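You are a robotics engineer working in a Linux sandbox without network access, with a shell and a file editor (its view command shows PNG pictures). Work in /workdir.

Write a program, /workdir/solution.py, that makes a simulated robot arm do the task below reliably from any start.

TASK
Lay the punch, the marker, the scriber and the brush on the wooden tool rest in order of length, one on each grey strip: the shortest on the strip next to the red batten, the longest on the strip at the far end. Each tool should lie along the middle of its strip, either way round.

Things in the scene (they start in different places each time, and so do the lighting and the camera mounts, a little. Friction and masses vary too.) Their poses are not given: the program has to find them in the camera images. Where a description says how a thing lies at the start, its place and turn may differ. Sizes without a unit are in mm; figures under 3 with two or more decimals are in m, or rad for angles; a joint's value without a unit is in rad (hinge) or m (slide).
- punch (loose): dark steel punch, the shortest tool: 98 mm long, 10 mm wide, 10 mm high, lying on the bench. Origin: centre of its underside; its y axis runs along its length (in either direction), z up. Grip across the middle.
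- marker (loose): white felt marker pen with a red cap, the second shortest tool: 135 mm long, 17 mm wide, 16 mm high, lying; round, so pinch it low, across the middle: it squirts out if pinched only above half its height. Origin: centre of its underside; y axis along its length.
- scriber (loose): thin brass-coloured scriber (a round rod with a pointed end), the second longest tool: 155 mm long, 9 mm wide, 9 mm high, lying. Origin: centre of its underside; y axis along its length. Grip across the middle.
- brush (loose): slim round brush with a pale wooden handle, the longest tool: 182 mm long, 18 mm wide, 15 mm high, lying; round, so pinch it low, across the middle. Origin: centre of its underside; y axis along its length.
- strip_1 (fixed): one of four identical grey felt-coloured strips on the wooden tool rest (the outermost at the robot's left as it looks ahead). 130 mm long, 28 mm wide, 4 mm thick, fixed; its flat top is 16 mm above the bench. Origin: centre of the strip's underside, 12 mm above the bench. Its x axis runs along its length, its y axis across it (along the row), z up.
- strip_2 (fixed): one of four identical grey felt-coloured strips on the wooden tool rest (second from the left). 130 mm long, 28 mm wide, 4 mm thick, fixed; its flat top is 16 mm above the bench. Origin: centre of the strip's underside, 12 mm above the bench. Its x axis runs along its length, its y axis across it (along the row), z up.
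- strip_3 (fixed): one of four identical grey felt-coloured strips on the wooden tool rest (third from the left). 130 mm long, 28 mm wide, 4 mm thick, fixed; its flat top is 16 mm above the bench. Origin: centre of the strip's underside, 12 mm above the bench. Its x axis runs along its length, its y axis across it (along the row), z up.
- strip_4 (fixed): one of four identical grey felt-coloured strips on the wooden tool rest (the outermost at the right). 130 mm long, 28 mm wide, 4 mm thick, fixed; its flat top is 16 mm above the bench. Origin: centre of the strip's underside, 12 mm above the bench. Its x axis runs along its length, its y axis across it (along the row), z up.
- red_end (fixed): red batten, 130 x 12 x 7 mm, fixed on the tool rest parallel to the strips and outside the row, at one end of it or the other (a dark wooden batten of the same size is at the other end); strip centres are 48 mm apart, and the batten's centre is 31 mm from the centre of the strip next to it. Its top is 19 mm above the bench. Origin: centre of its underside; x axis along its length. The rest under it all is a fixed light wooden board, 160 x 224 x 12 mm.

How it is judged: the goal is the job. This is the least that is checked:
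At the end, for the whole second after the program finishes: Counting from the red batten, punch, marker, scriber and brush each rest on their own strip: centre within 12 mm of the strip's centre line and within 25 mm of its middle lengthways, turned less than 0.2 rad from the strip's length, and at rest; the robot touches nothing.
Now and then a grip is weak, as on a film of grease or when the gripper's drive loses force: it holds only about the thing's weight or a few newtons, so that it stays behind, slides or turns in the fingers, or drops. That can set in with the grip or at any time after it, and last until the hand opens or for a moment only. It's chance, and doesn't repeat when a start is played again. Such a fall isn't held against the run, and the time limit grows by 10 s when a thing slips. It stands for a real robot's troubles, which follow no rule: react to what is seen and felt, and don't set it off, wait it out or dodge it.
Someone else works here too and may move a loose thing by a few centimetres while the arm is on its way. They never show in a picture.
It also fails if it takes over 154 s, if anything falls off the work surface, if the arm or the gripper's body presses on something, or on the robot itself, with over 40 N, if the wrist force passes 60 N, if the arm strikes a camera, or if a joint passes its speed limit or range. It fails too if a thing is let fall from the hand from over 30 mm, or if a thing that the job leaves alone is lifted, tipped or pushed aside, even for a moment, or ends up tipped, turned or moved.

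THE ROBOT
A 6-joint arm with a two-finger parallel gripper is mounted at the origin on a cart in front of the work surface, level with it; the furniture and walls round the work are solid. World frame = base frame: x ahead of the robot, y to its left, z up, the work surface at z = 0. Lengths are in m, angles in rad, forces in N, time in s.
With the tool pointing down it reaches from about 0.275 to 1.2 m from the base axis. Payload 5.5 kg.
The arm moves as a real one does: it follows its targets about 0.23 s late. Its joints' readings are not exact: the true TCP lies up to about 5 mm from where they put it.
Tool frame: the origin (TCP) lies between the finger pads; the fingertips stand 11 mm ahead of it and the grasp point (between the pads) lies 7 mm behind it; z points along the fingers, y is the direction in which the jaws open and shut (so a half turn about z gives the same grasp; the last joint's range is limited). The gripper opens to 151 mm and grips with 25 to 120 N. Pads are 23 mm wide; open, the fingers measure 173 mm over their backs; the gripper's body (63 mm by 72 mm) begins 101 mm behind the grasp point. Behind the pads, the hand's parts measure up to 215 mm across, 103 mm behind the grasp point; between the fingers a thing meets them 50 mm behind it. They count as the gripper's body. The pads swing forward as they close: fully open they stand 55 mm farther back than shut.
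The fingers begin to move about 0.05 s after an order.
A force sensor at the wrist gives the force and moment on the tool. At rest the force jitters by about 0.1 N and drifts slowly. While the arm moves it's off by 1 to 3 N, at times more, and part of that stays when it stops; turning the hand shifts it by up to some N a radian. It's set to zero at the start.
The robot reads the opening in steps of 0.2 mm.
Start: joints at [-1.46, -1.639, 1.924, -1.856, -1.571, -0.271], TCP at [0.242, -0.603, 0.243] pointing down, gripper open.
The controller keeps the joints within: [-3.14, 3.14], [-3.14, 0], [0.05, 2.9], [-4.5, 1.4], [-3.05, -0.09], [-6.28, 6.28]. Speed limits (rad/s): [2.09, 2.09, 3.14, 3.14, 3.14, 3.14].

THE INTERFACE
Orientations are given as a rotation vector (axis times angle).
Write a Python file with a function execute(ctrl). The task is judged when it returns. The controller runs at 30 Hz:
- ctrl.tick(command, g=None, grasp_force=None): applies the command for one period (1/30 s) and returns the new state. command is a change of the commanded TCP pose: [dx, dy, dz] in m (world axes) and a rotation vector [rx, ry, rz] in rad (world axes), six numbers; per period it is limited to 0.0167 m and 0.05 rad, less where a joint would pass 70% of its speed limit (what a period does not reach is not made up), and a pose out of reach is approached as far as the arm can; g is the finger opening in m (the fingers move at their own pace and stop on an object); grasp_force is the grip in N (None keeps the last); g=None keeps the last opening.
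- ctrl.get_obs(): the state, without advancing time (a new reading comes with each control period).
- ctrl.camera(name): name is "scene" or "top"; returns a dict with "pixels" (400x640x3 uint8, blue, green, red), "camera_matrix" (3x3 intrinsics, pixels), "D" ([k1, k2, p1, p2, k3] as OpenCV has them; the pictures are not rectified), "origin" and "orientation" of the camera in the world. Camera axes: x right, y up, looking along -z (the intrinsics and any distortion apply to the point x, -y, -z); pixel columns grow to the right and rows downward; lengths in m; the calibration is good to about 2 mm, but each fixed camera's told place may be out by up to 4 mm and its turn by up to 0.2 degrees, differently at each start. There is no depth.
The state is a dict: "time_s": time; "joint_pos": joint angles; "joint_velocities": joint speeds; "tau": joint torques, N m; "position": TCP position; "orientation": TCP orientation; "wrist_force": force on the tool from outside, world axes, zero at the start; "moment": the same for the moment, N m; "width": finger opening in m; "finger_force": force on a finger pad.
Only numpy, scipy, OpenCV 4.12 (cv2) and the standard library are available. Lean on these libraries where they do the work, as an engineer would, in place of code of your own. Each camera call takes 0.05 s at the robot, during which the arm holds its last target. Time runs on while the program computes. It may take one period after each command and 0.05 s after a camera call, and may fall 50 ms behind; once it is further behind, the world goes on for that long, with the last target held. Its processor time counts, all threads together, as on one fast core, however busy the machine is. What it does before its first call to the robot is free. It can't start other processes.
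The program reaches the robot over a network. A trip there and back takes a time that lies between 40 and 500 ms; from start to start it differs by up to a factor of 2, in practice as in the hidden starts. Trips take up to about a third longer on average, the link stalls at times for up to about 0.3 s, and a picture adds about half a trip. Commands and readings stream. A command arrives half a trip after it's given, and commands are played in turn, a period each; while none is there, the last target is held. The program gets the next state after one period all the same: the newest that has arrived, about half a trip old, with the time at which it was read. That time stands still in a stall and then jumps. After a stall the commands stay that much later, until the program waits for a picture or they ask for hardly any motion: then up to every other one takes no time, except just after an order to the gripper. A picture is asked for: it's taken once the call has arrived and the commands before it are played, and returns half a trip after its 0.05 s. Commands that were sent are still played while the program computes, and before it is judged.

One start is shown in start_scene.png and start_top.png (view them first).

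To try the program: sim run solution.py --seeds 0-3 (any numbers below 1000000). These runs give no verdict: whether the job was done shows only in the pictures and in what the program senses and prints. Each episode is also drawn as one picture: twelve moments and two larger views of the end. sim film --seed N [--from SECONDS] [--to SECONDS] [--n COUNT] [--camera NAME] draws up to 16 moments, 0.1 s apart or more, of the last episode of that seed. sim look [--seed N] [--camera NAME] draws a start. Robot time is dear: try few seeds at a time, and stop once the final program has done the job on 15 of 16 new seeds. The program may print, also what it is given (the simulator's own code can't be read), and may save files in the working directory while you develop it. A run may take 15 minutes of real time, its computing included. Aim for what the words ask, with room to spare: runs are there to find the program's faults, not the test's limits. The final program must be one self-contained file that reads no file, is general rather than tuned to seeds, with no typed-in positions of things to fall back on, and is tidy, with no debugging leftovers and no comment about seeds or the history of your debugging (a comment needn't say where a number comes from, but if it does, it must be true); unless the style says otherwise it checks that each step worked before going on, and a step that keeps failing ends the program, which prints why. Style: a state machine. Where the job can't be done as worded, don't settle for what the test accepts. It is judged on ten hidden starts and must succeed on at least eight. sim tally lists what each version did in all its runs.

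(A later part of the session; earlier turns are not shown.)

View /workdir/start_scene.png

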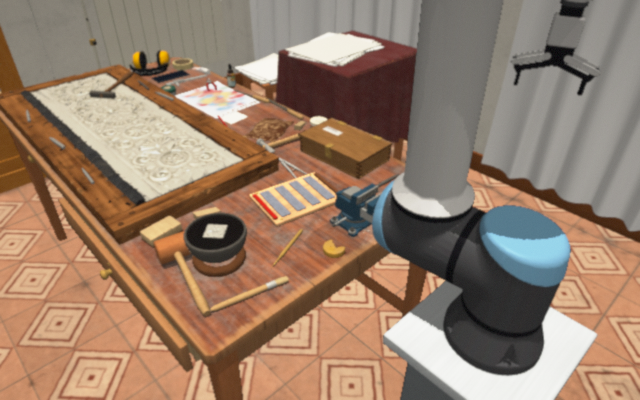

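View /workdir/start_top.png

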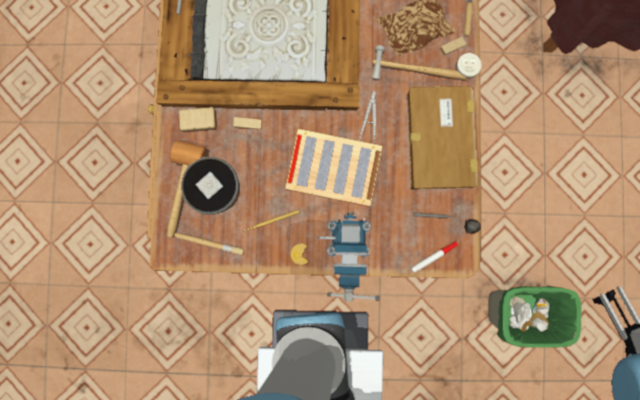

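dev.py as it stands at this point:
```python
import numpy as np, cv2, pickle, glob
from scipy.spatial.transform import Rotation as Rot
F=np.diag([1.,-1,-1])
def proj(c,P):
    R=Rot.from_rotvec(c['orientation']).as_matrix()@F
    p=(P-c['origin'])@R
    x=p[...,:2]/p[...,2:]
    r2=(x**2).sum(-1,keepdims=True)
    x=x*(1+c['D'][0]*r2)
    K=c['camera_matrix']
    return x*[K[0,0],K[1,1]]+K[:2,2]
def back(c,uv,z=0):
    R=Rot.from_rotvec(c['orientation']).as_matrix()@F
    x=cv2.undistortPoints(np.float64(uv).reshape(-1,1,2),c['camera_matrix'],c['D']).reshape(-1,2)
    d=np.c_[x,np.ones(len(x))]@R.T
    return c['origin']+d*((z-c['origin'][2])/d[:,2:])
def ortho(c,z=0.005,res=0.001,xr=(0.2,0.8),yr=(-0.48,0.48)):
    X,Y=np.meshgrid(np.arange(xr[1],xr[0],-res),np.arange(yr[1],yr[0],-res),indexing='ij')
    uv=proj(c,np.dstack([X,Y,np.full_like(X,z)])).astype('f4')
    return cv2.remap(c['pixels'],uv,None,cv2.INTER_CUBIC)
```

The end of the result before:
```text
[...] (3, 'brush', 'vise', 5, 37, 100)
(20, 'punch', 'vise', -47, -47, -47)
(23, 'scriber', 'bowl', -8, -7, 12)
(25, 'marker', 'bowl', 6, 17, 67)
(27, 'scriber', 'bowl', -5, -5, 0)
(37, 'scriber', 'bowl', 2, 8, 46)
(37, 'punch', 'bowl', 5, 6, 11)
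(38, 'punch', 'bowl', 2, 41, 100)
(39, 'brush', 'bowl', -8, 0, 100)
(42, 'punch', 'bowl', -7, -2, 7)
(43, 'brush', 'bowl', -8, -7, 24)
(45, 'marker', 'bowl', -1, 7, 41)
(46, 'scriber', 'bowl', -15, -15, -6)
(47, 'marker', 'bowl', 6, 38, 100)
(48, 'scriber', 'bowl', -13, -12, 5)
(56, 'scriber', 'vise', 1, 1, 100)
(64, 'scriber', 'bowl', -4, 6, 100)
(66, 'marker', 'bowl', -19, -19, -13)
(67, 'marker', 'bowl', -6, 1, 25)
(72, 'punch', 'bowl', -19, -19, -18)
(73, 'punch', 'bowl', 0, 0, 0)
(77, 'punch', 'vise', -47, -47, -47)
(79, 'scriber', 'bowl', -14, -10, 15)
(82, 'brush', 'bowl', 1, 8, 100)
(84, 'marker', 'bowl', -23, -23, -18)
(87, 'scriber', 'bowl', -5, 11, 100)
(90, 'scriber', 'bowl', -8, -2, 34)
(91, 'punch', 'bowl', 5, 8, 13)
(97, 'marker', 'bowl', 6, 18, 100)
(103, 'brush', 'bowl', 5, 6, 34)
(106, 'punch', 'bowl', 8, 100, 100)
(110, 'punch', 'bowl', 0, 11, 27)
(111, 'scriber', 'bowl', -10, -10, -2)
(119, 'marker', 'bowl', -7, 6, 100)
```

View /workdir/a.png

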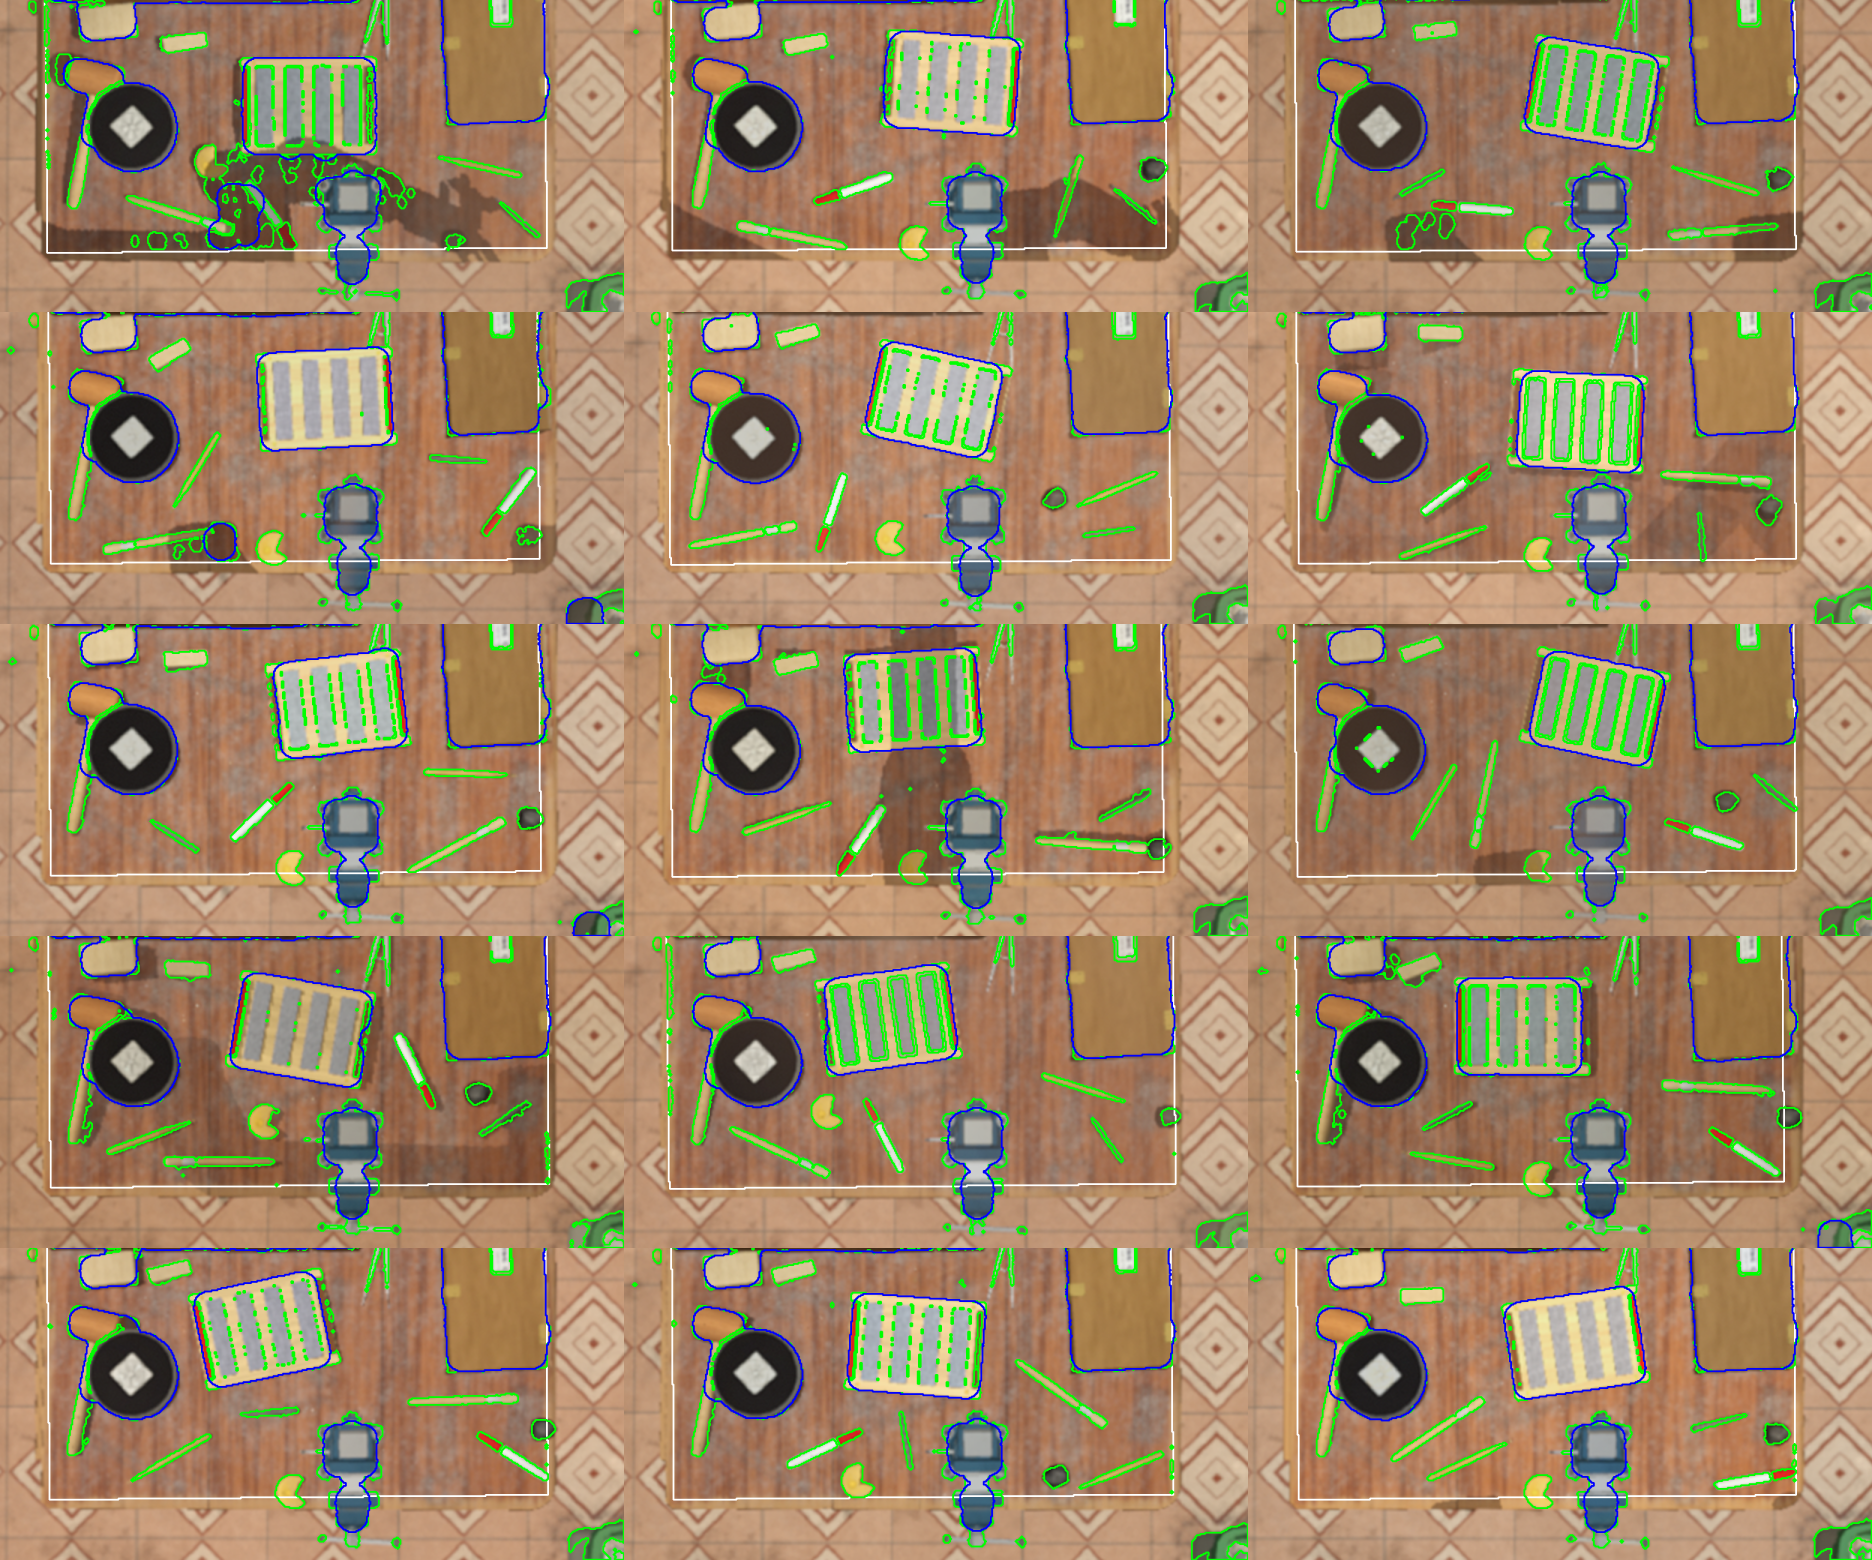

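```bash
cd /workdir; cat > v5.py <<'E'
from dev import *
rows=[]
for f in sorted(glob.glob('data/probe_*')):
  d=pickle.load(open(f,'rb')); t,s=d['top'][0],d['scene'][0]
  row=[]
  for z in (.07,.08,.09,.1):
    a=ortho(t,z,.0005,(.44,.66),(.17,.39)); b=ortho(s,z,.0005,(.44,.66),(.17,.39))
    row.append(cv2.addWeighted(a,.5,b,.5,0))
  rows.append(np.hstack(row))
row=[]
for z in (.08,.095,.11,.125):
    a=ortho(t,z,.0005,(.29,.51),(-.18,.04)); b=ortho(s,z,.0005,(.29,.51),(-.18,.04))
    row.append(cv2.addWeighted(a,.5,b,.5,0))
rows.append(np.hstack(row)[:440,:rows[0].shape[1]])
z=cv2.resize(s['pixels'][180:290,140:400],None,fx=6,fy=6,interpolation=cv2.INTER_CUBIC)
w=rows[0].shape[1]; rows=[cv2.resize(r,(w,440)) for r in rows]
cv2.imwrite('a.png',np.vstack(rows+[cv2.copyMakeBorder(z,0,0,0,w-z.shape[1],0)]))
E
python3 v5.py
```

View /workdir/a.png

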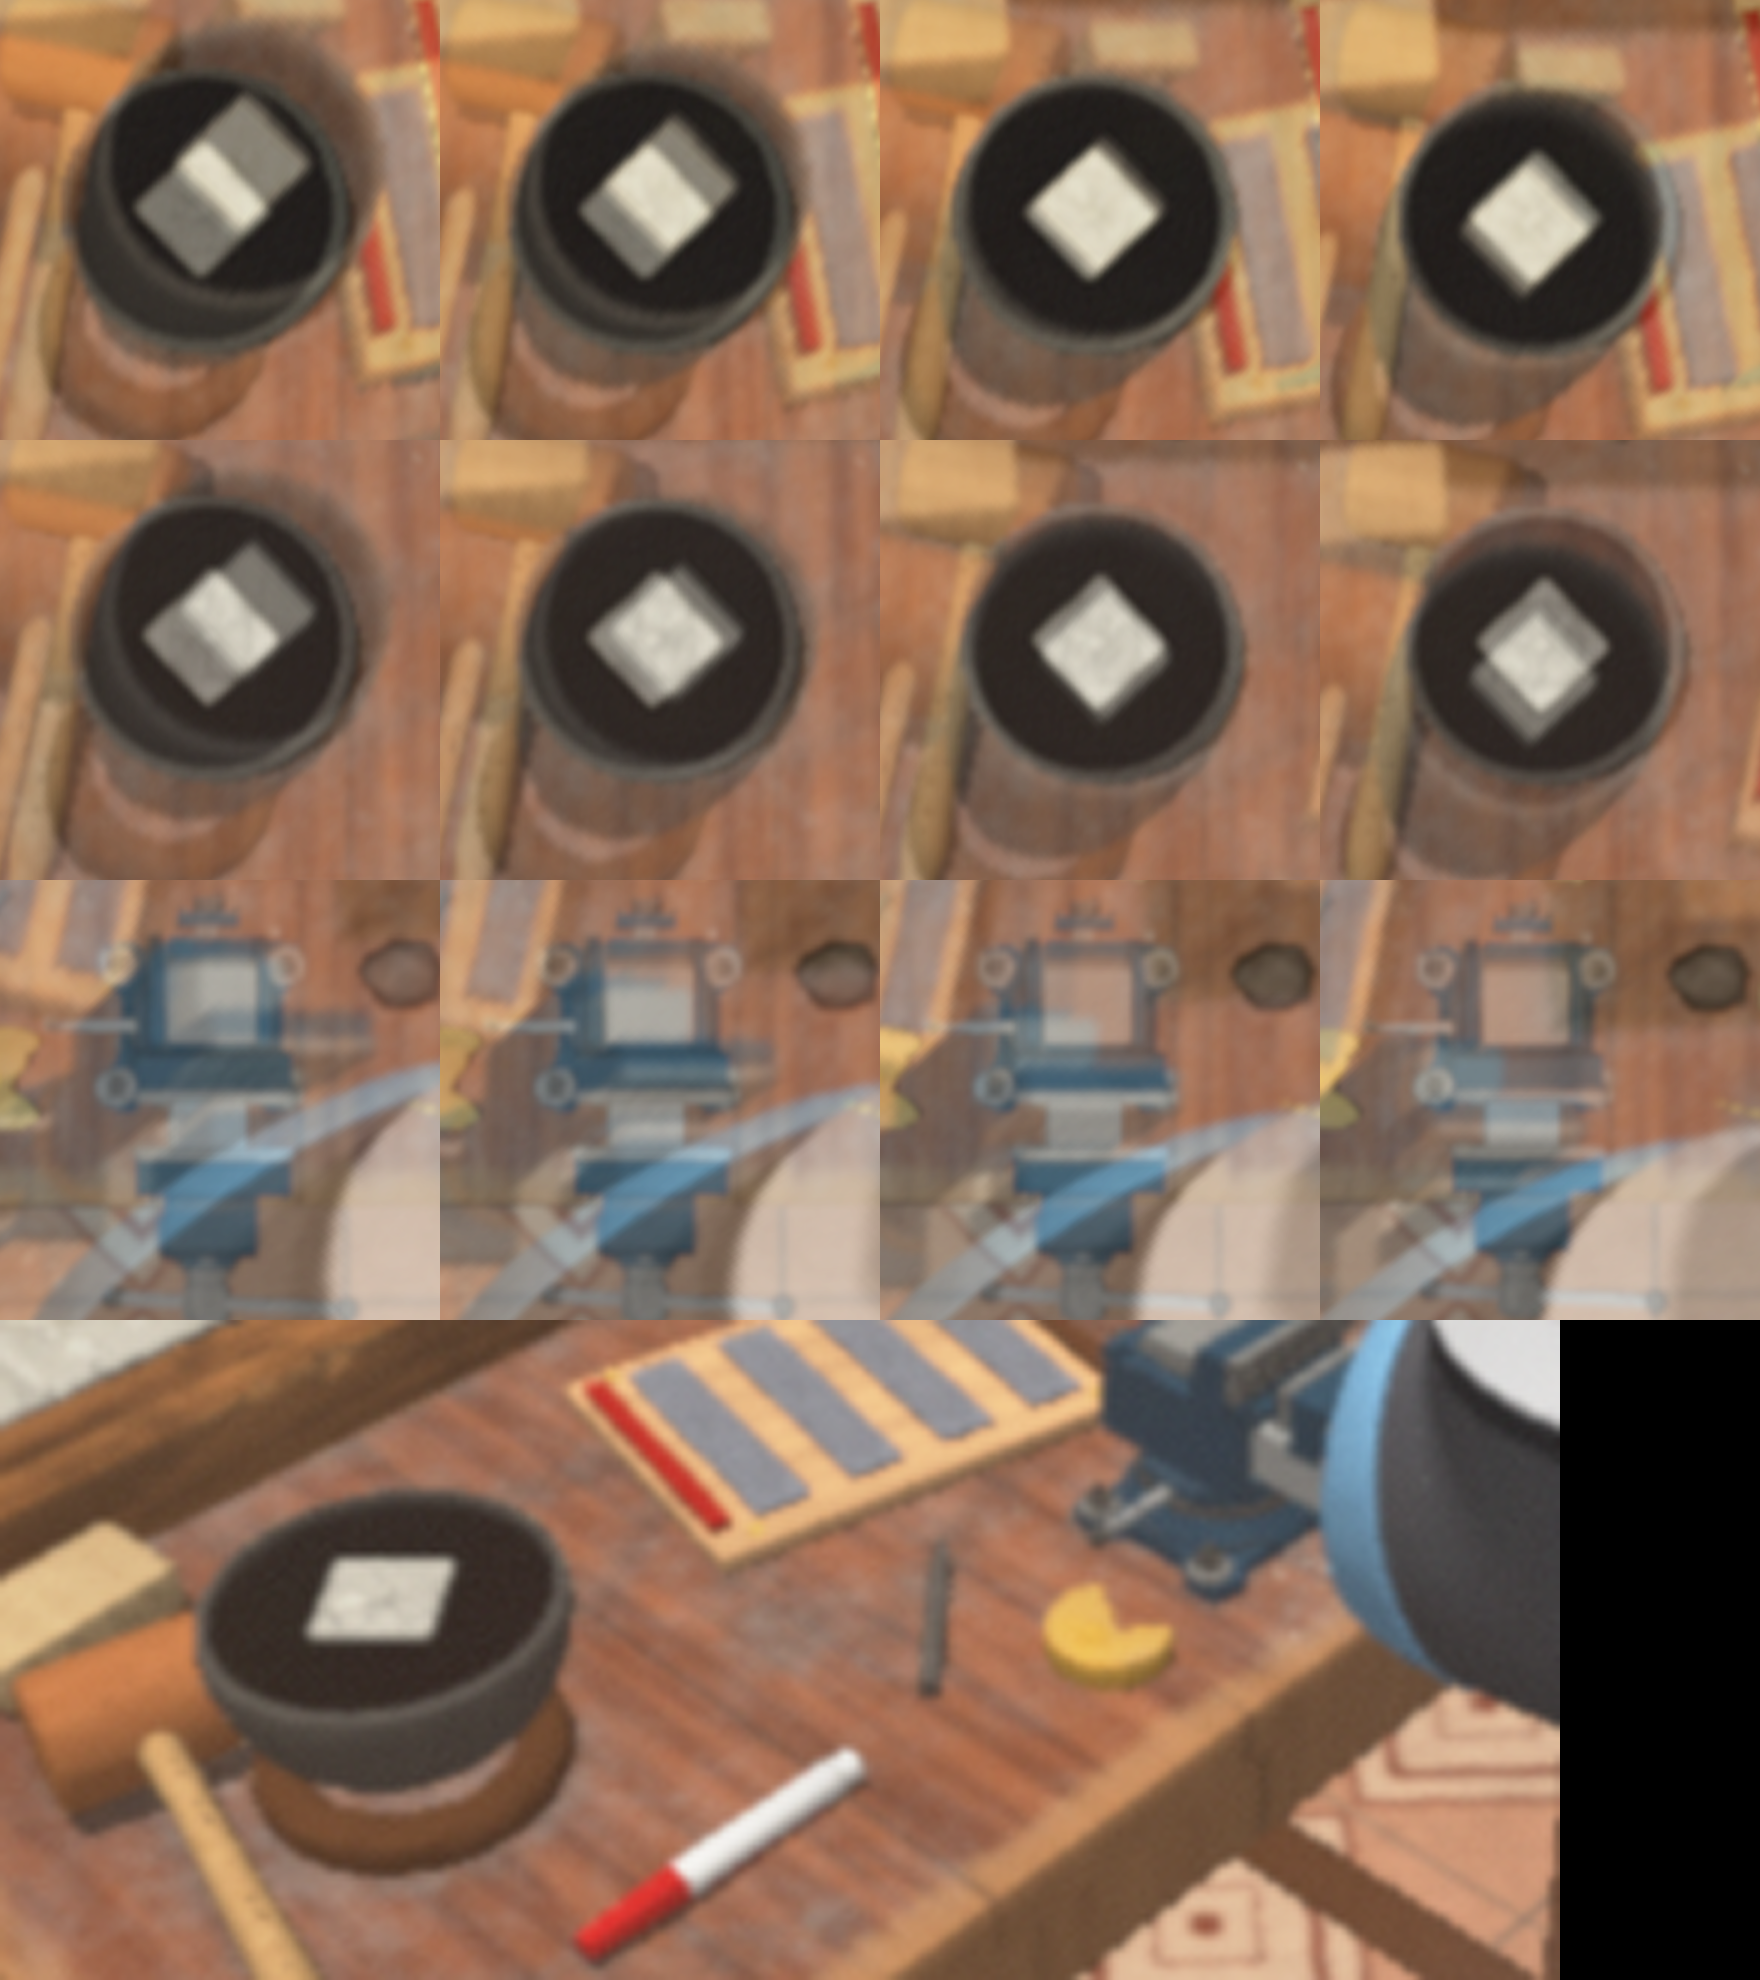

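```bash
cd /workdir; cat vision.py > probe3.py; cat >> probe3.py <<'E'

import pickle
Rot=Rotation
def execute(ctrl):
    o=ctrl.get_obs(); log=[]; pics={}
    S=dict(p=o['position'].copy(),R=Rot.from_rotvec(o['orientation']),o=o,tag='')
    def tick(d,g=None,f=None):
        o=ctrl.tick(list(d),g,f); S['o']=o; S['p']=S['p']+d[:3]; S['R']=Rot.from_rotvec(d[3:])*S['R']
        log.append(dict(o,cmd=S['p'].copy(),tag=S['tag'])); return o
    def wait(n,g=None,f=None):
        for i in range(n): tick(np.zeros(6),g if i==0 else None,f if i==0 else None)
    def move(p,ang=None,T=1):
        R=S['R'] if ang is None else Rot.from_euler('ZYX',ang)*Rot.from_euler('x',np.pi)
        d=np.r_[np.array(p)-S['p'],(R*S['R'].inv()).as_rotvec()]
        n=int(T*30); s=np.linspace(0,1,n+1); s=s*s*(3-2*s)
        for k in np.diff(s): tick(d*k)
    def shot(n):
        pics[n]={c:ctrl.camera(c) for c in ['top','scene']}; pickle.dump((log,pics),open('data/p3.pkl','wb'))
    def touch(d,dist):
        wait(14); f0=S['o']['wrist_force'].copy(); p0=S['p'].copy(); d=np.array(d,float)
        while np.linalg.norm(S['o']['wrist_force']-f0)<3 and (S['p']-p0)@d<dist:
            lead=(S['p']-S['o']['position'])@d
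            tick(np.r_[d*np.clip(.0008-lead,0,.0001),0,0,0])
        p=S['o']['position'].copy(); print(S['tag'],'touch',(p*1e3).round(1),(S['o']['wrist_force']-f0).round(1),'t',S['o']['time_s'])
        tick(np.r_[p-d*.0005-S['p'],0,0,0]); return p
    shot('home'); plan=Plan(pics['home']['top']); rest=find_rest(plan)[0]; plan.balance(rest)
    al=(~footprint(rest,.17,.23)).astype('f4')
    mk=find_tool(TOOLS[0],plan,al)[0]; sc=find_tool(TOOLS[1],plan,al)[0]; print(mk,sc)
    wait(1,0.027,40)
    # marker: pitched 30 deg, 30 mm off centre
    for tool,pose,s,pitch,roll in ((TOOLS[1],sc,0,0,.17),(TOOLS[1],sc,-.045,.5,0),(TOOLS[0],mk,-.035,.5,0)):
        yaw=wrap(pose[2]+1.3,np.pi)-1.3; xy=shifted(pose,s,0)[:2]; ang=(yaw,pitch,roll)
        S['tag']='%s %s %s'%(tool.name,pitch,roll); w=tool.width+.02
        wait(1,w); move([*xy,.16],ang,3 if np.linalg.norm(xy-S['p'][:2])>.2 else 1.5)
        R=S['R'].as_matrix()
        def depth(w): return max(-(R@[a*.0115,b*(w/2+.011),.011-(.076-np.sqrt(.076**2-w*w/4))])[2] for a in(-1,1) for b in(-1,1))
        xy=xy-R[:2,2]*.007
        move([*xy,depth(w)+.007],None,1.3); p=touch([0,0,-1],.013); print('  z offset',p[2]-depth(w))
        z=p[2]+max(0,depth(tool.width)-depth(w))+.0006; move([*xy,z],None,.2); wait(10); wait(25,0.0,40)
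        print('  grip',S['o']['width'],S['o']['finger_force'],S['o']['wrist_force'])
        move([*xy,z+.03],None,.7); move([xy[0]+.015,xy[1],z+.03],None,.3); move([*xy,z+.03],None,.3); wait(20); shot(S['tag']); print('  held',S['o']['width'],S['o']['finger_force'])
        move([*xy,z+.003],None,.8); touch([0,0,-1],.005); wait(8); wait(15,tool.width+.008); move([*xy,.16],None,1.2)
    S['tag']='bowl'; wait(1,0.03)
    move([.42,.281,.16],(-np.pi/2,0,0),1.5); move([.42,.281,.03],None,1.2); touch([1,0,0],.035); shot('b1')
    move([.42,.281,.03],None,.4); move([.42,.281,.16],None,1); move([.445,.281,.16],(0,0,0),2); move([.445,.281,.03],None,1.2); touch([1,0,0],.035); shot('b2')
    move([.44,.281,.03],None,.4); wait(10)
E
sim run probe3.py --seeds 2
python3 -c "
from dev import *
log,pics=pickle.load(open('data/p3.pkl','rb'))
ims=[cv2.resize(p['scene']['pixels'][130:330,130:430],None,fx=2,fy=2,interpolation=cv2.INTER_CUBIC) for p in pics.values()]
while len(ims)%3: ims.append(ims[0]*0)
cv2.imwrite('a.png',np.vstack([np.hstack(ims[i:i+3]) for i in range(0,len(ims),3)]))
"
```

View /workdir/a.png

```text
seed 2: stopped at 41.19 s: the force at the wrist passed 60 N (41.19 s, 0.12 s of it while the program computed)
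  peaks (forces smoothed over 0.04 s; joint_speed as a share of its limit): {'wrist_N': 64.47, 'joint_speed': 0.16}; upsets: ['punch was moved 19 mm at 31.0 s']
  printed:
    [0.38238871 0.28688816 1.54375002] [ 0.51176714 -0.23032858  4.86750011]
    scriber 0 0.17 touch [ 510.6 -230.5   16.5] [-1.6  1.3  4.1] t 7.3833
      z offset 0.002691094370116009
      grip 0.004473 40.30249352716055 [-0.41253366  0.49027235  7.76693527]
      held 0.00426 40.130239054276444
    scriber 0 0.17 touch [ 510.6 -230.5   17.8] [-1.   0.1  3.1] t 13.5917
    scriber 0.5 0 touch [ 505.4 -189.2   16.5] [-0.6  0.2  3.2] t 21.4167
      z offset 0.002538419415280534
      grip 0.00426 41.03947876901657 [-1.36904694 -1.10088421  9.15663125]
      held 0.003621 43.55952221376356
    scriber 0.5 0 touch [ 505.4 -189.2   20.2] [-0.5  0.1  3.2] t 27.1
    marker 0.5 0 touch [381.4 248.6  14.8] [-1.  -0.4  3.7] t 36.6333
      z offset 0.0016788190336034584
      grip 0.014058 1.3540476575958138 [-0.36682337 -0.7789679  -0.04780734]
      held 0.0 0.0
seed 2 drawn, picture: /workdir/pics/film_5_2.png
1 run
```

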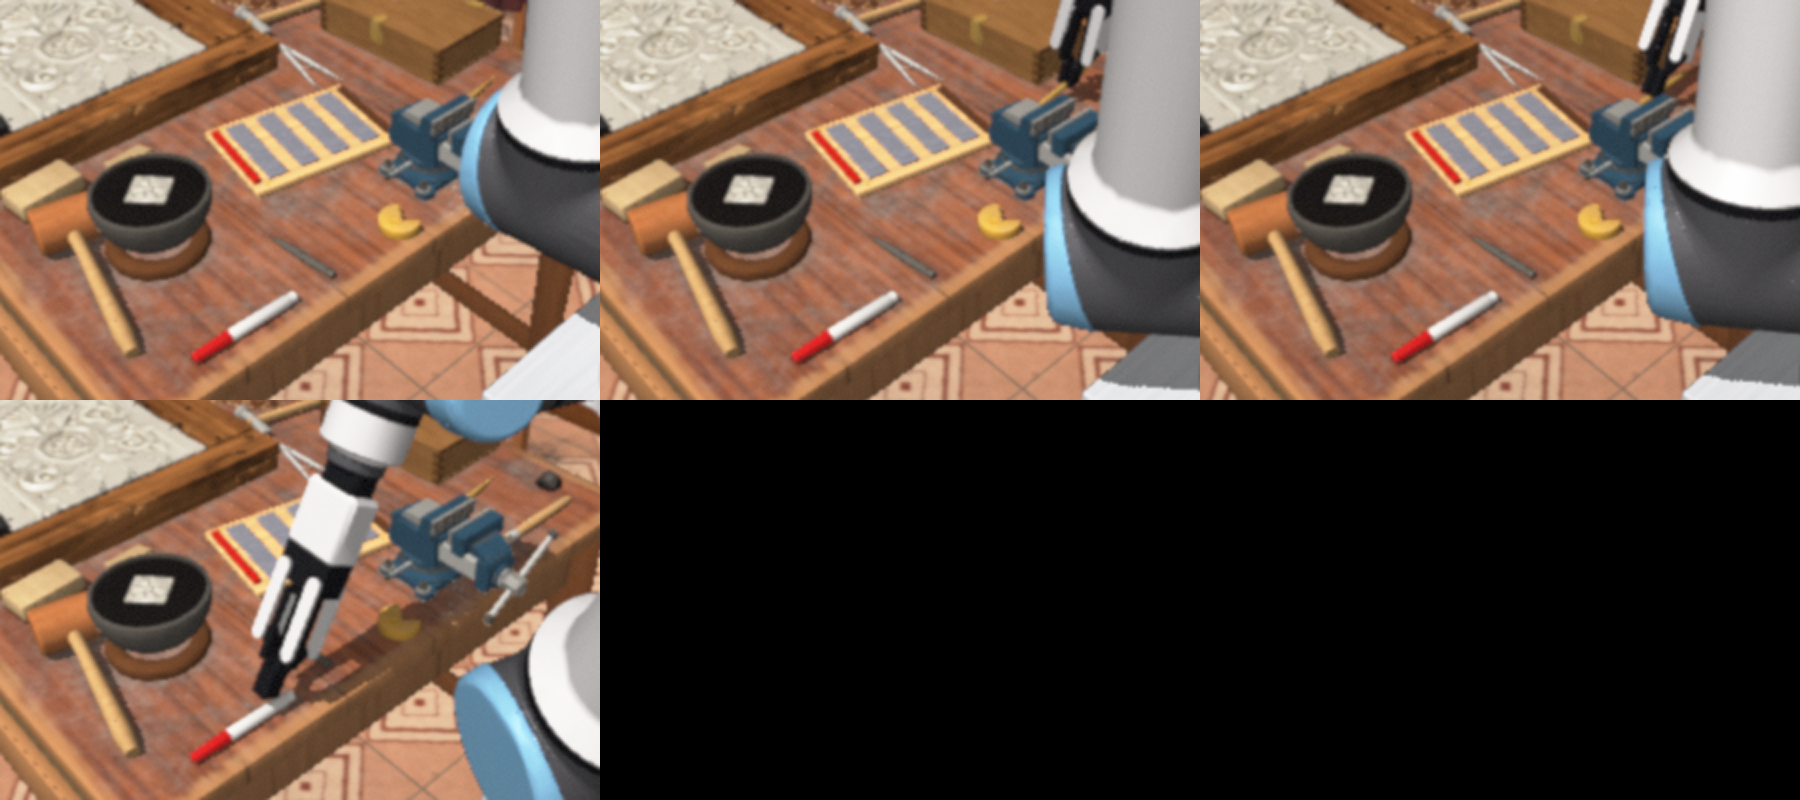

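```bash
cd /workdir; python3 -c "
from dev import *
log,pics=pickle.load(open('data/p3.pkl','rb'))
pw=0;pf=0
for i,l in enumerate(log):
  t=l['time_s']
  if (abs(l['width']-pw)>.0003 and l['width']<.022) or abs(l['finger_force']-pf)>4 or (abs(t-31)<.5 and i%3==0) or (37<t<39 and i%4==0): print(i,l['tag'],'%.3f'%l['time_s'],(l['position']*1e3).round(1),l['wrist_force'].round(1),'%.1f %.1f'%(l['width']*1e3,l['finger_force'])); pw=l['width'];pf=l['finger_force']
"; sim film --seed 2 --from 36 --to 40.5 --n 12
```

View /workdir/pics/film_5_2.png

```text
211 scriber 0 0.17 7.483 [ 510.7 -230.6   16.3] [-4.3  2.7  9.9] 29.0 4.8
217 scriber 0 0.17 7.683 [ 510.6 -230.5   16.6] [-0.9 -0.2  1. ] 29.0 0.4
231 scriber 0 0.17 8.150 [ 510.6 -230.5   17.1] [-0.3 -0.4  0.1] 20.0 0.0
232 scriber 0 0.17 8.175 [ 510.6 -230.5   17.1] [-0.4 -0.5  0.1] 16.0 0.0
233 scriber 0 0.17 8.217 [ 510.6 -230.5   17.1] [2.  1.  2.1] 9.4 1.0
234 scriber 0 0.17 8.250 [ 510.8 -230.7   17.3] [-2.9  3.9 21.6] 4.9 39.0
235 scriber 0 0.17 8.283 [ 511.1 -230.9   17.6] [-0.9  0.8  7.4] 4.5 40.3
398 scriber 0 0.17 14.050 [ 510.6 -230.5   18.1] [ 0.  -0.5 -0.2] 7.0 20.0
399 scriber 0 0.17 14.083 [ 510.6 -230.5   18.2] [-0.1 -0.5 -0. ] 11.9 0.0
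400 scriber 0 0.17 14.125 [ 510.6 -230.5   18.2] [-0.  -0.6 -0.2] 16.6 0.0
402 scriber 0 0.17 14.183 [ 510.6 -230.5   18.2] [-0.  -0.5 -0. ] 17.0 0.0
449 scriber 0.5 0 15.750 [ 510.9 -230.9  151.1] [-0.6 -0.1  1. ] 19.6 0.0
624 scriber 0.5 0 21.583 [ 505.4 -189.2   16.3] [-1.9  0.1  7.4] 29.0 4.1
629 scriber 0.5 0 21.758 [ 505.3 -189.2   16.9] [-0.2 -0.4 -0.5] 29.0 0.1
643 scriber 0.5 0 22.217 [ 505.3 -189.2   18.2] [ 0.2 -0.8 -0.7] 17.5 0.0
644 scriber 0.5 0 22.258 [ 505.3 -189.2   18.2] [ 0.  -0.9 -0.6] 10.7 0.0
645 scriber 0.5 0 22.292 [ 505.4 -189.2   18.2] [-3.2 -2.8 19.3] 6.0 27.6
646 scriber 0.5 0 22.325 [ 505.6 -189.4   18.6] [-1.3 -0.2  9.2] 4.3 40.9
692 scriber 0.5 0 23.858 [ 507.9 -189.2   47. ] [-0.3 -0.7 -0.1] 6.0 25.8
693 scriber 0.5 0 23.892 [ 509.3 -189.2   47.3] [-0.4 -0.4 -0.2] 3.6 43.8
793 scriber 0.5 0 27.567 [ 505.4 -189.2   20.7] [-0.5 -1.2 -0. ] 7.5 12.9
794 scriber 0.5 0 27.600 [ 505.4 -189.2   20.7] [-0.5 -1.3 -0.4] 12.6 0.0
795 scriber 0.5 0 27.633 [ 505.4 -189.2   20.7] [-0.5 -1.2 -0.5] 16.4 0.0
796 scriber 0.5 0 27.667 [ 505.4 -189.2   20.7] [-0.4 -1.1 -0.4] 17.0 0.0
846 marker 0.5 0 29.325 [ 505.6 -189.5  151.2] [ 0.1 -0.6 -0.2] 19.6 0.0
882 marker 0.5 0 30.533 [471.8 -68.2 160.3] [-0.3 -0.5 -1.1] 37.1 0.0
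885 marker 0.5 0 30.633 [466.2 -48.1 160.4] [-0.6 -1.2 -0.5] 37.1 0.0
888 marker 0.5 0 30.733 [460.4 -27.2 160.4] [-0.6 -1.1  0.2] 37.1 0.0
891 marker 0.5 0 30.833 [454.4  -5.7 160.4] [-0.8 -1.4 -0.4] 37.1 0.0
894 marker 0.5 0 30.933 [448.3  16.  160.4] [-0.6 -1.4 -0.2] 37.1 0.0
897 marker 0.5 0 31.033 [442.2  37.9 160.4] [-0.2 -0.8 -1. ] 37.1 0.0
900 marker 0.5 0 31.133 [436.2  59.7 160.3] [-0.7 -1.2 -0.9] 37.1 0.0
903 marker 0.5 0 31.233 [430.1  81.3 160.3] [ 0.  -1.5 -0.6] 37.1 0.0
906 marker 0.5 0 31.333 [424.2 102.4 160.2] [ 0.3 -2.  -0.1] 37.1 0.0
909 marker 0.5 0 31.433 [418.5 122.9 160.2] [ 0.2 -1.4 -0.1] 37.1 0.0
1069 marker 0.5 0 36.767 [381.5 248.6  14.7] [-4.1 -2.2  8.6] 37.1 4.6
1074 marker 0.5 0 36.933 [381.4 248.6  15.1] [-1.1 -0.9  0.4] 37.1 0.5
1080 marker 0.5 0 37.133 [381.4 248.5  16.5] [-0.  -0.5 -0.5] 37.1 0.0
1084 marker 0.5 0 37.258 [381.4 248.5  16.8] [-0.1 -0.4 -0.6] 37.1 0.0
1088 marker 0.5 0 37.400 [381.4 248.5  17. ] [-0.2 -0.3 -0.6] 29.4 0.0
1090 marker 0.5 0 37.458 [381.3 248.5  17. ] [-0.2 -0.4 -0.6] 20.0 0.0
1091 marker 0.5 0 37.492 [381.3 248.5  17. ] [-0.4 -0.5 -0.6] 14.7 0.1
1092 marker 0.5 0 37.533 [381.8 248.6  17.4] [0.8 0.2 9.3] 10.0 40.4
1096 marker 0.5 0 37.592 [381.9 248.5  17.4] [-0.2 -0.6  6.3] 10.0 40.4
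1100 marker 0.5 0 37.592 [381.9 248.5  17.4] [-0.2 -0.6  6.3] 10.0 40.4
1101 marker 0.5 0 37.825 [381.4 248.5  17.1] [-0.3 -0.7 -0. ] 14.1 2.0
1104 marker 0.5 0 37.933 [381.4 248.5  17. ] [-0.3 -0.7  0. ] 14.1 1.4
1108 marker 0.5 0 38.058 [381.4 248.5  17. ] [-0.3 -0.6  0. ] 14.1 1.4
1112 marker 0.5 0 38.192 [381.4 248.5  17.1] [-0.3 -0.7 -0.1] 14.1 1.4
1116 marker 0.5 0 38.325 [381.3 248.6  17.8] [-0.5 -0.5 -0.6] 14.1 0.8
1120 marker 0.5 0 38.467 [381.3 248.6  21.5] [-0.2 -1.  -1.2] 13.6 1.4
1123 marker 0.5 0 38.558 [381.3 248.5  25.7] [-0.4 -0.5 -0.7] 13.0 1.4
1124 marker 0.5 0 38.592 [381.3 248.5  27.5] [-0.2 -0.4 -0.1] 11.9 1.3
1125 marker 0.5 0 38.633 [381.4 248.5  29.8] [-0.1 -0.5  0. ] 7.2 0.8
1126 marker 0.5 0 38.667 [381.5 248.6  31.7] [-0.5 -0.5  0.6] 1.9 1.1
1127 marker 0.5 0 38.700 [381.5 248.5  33.6] [-0.6 -0.7 -0.7] 0.2 0.0
1128 marker 0.5 0 38.733 [381.5 248.5  35.4] [-0.9 -0.6 -0.7] 0.0 0.0
1132 marker 0.5 0 38.858 [381.5 248.5  41.5] [-0.5 -0.6 -0.4] 0.0 0.0
1136 marker 0.5 0 38.992 [382.3 248.6  45. ] [-0.8 -0.5 -0.7] 0.0 0.0
picture: /workdir/pics/part_0_2.png
```

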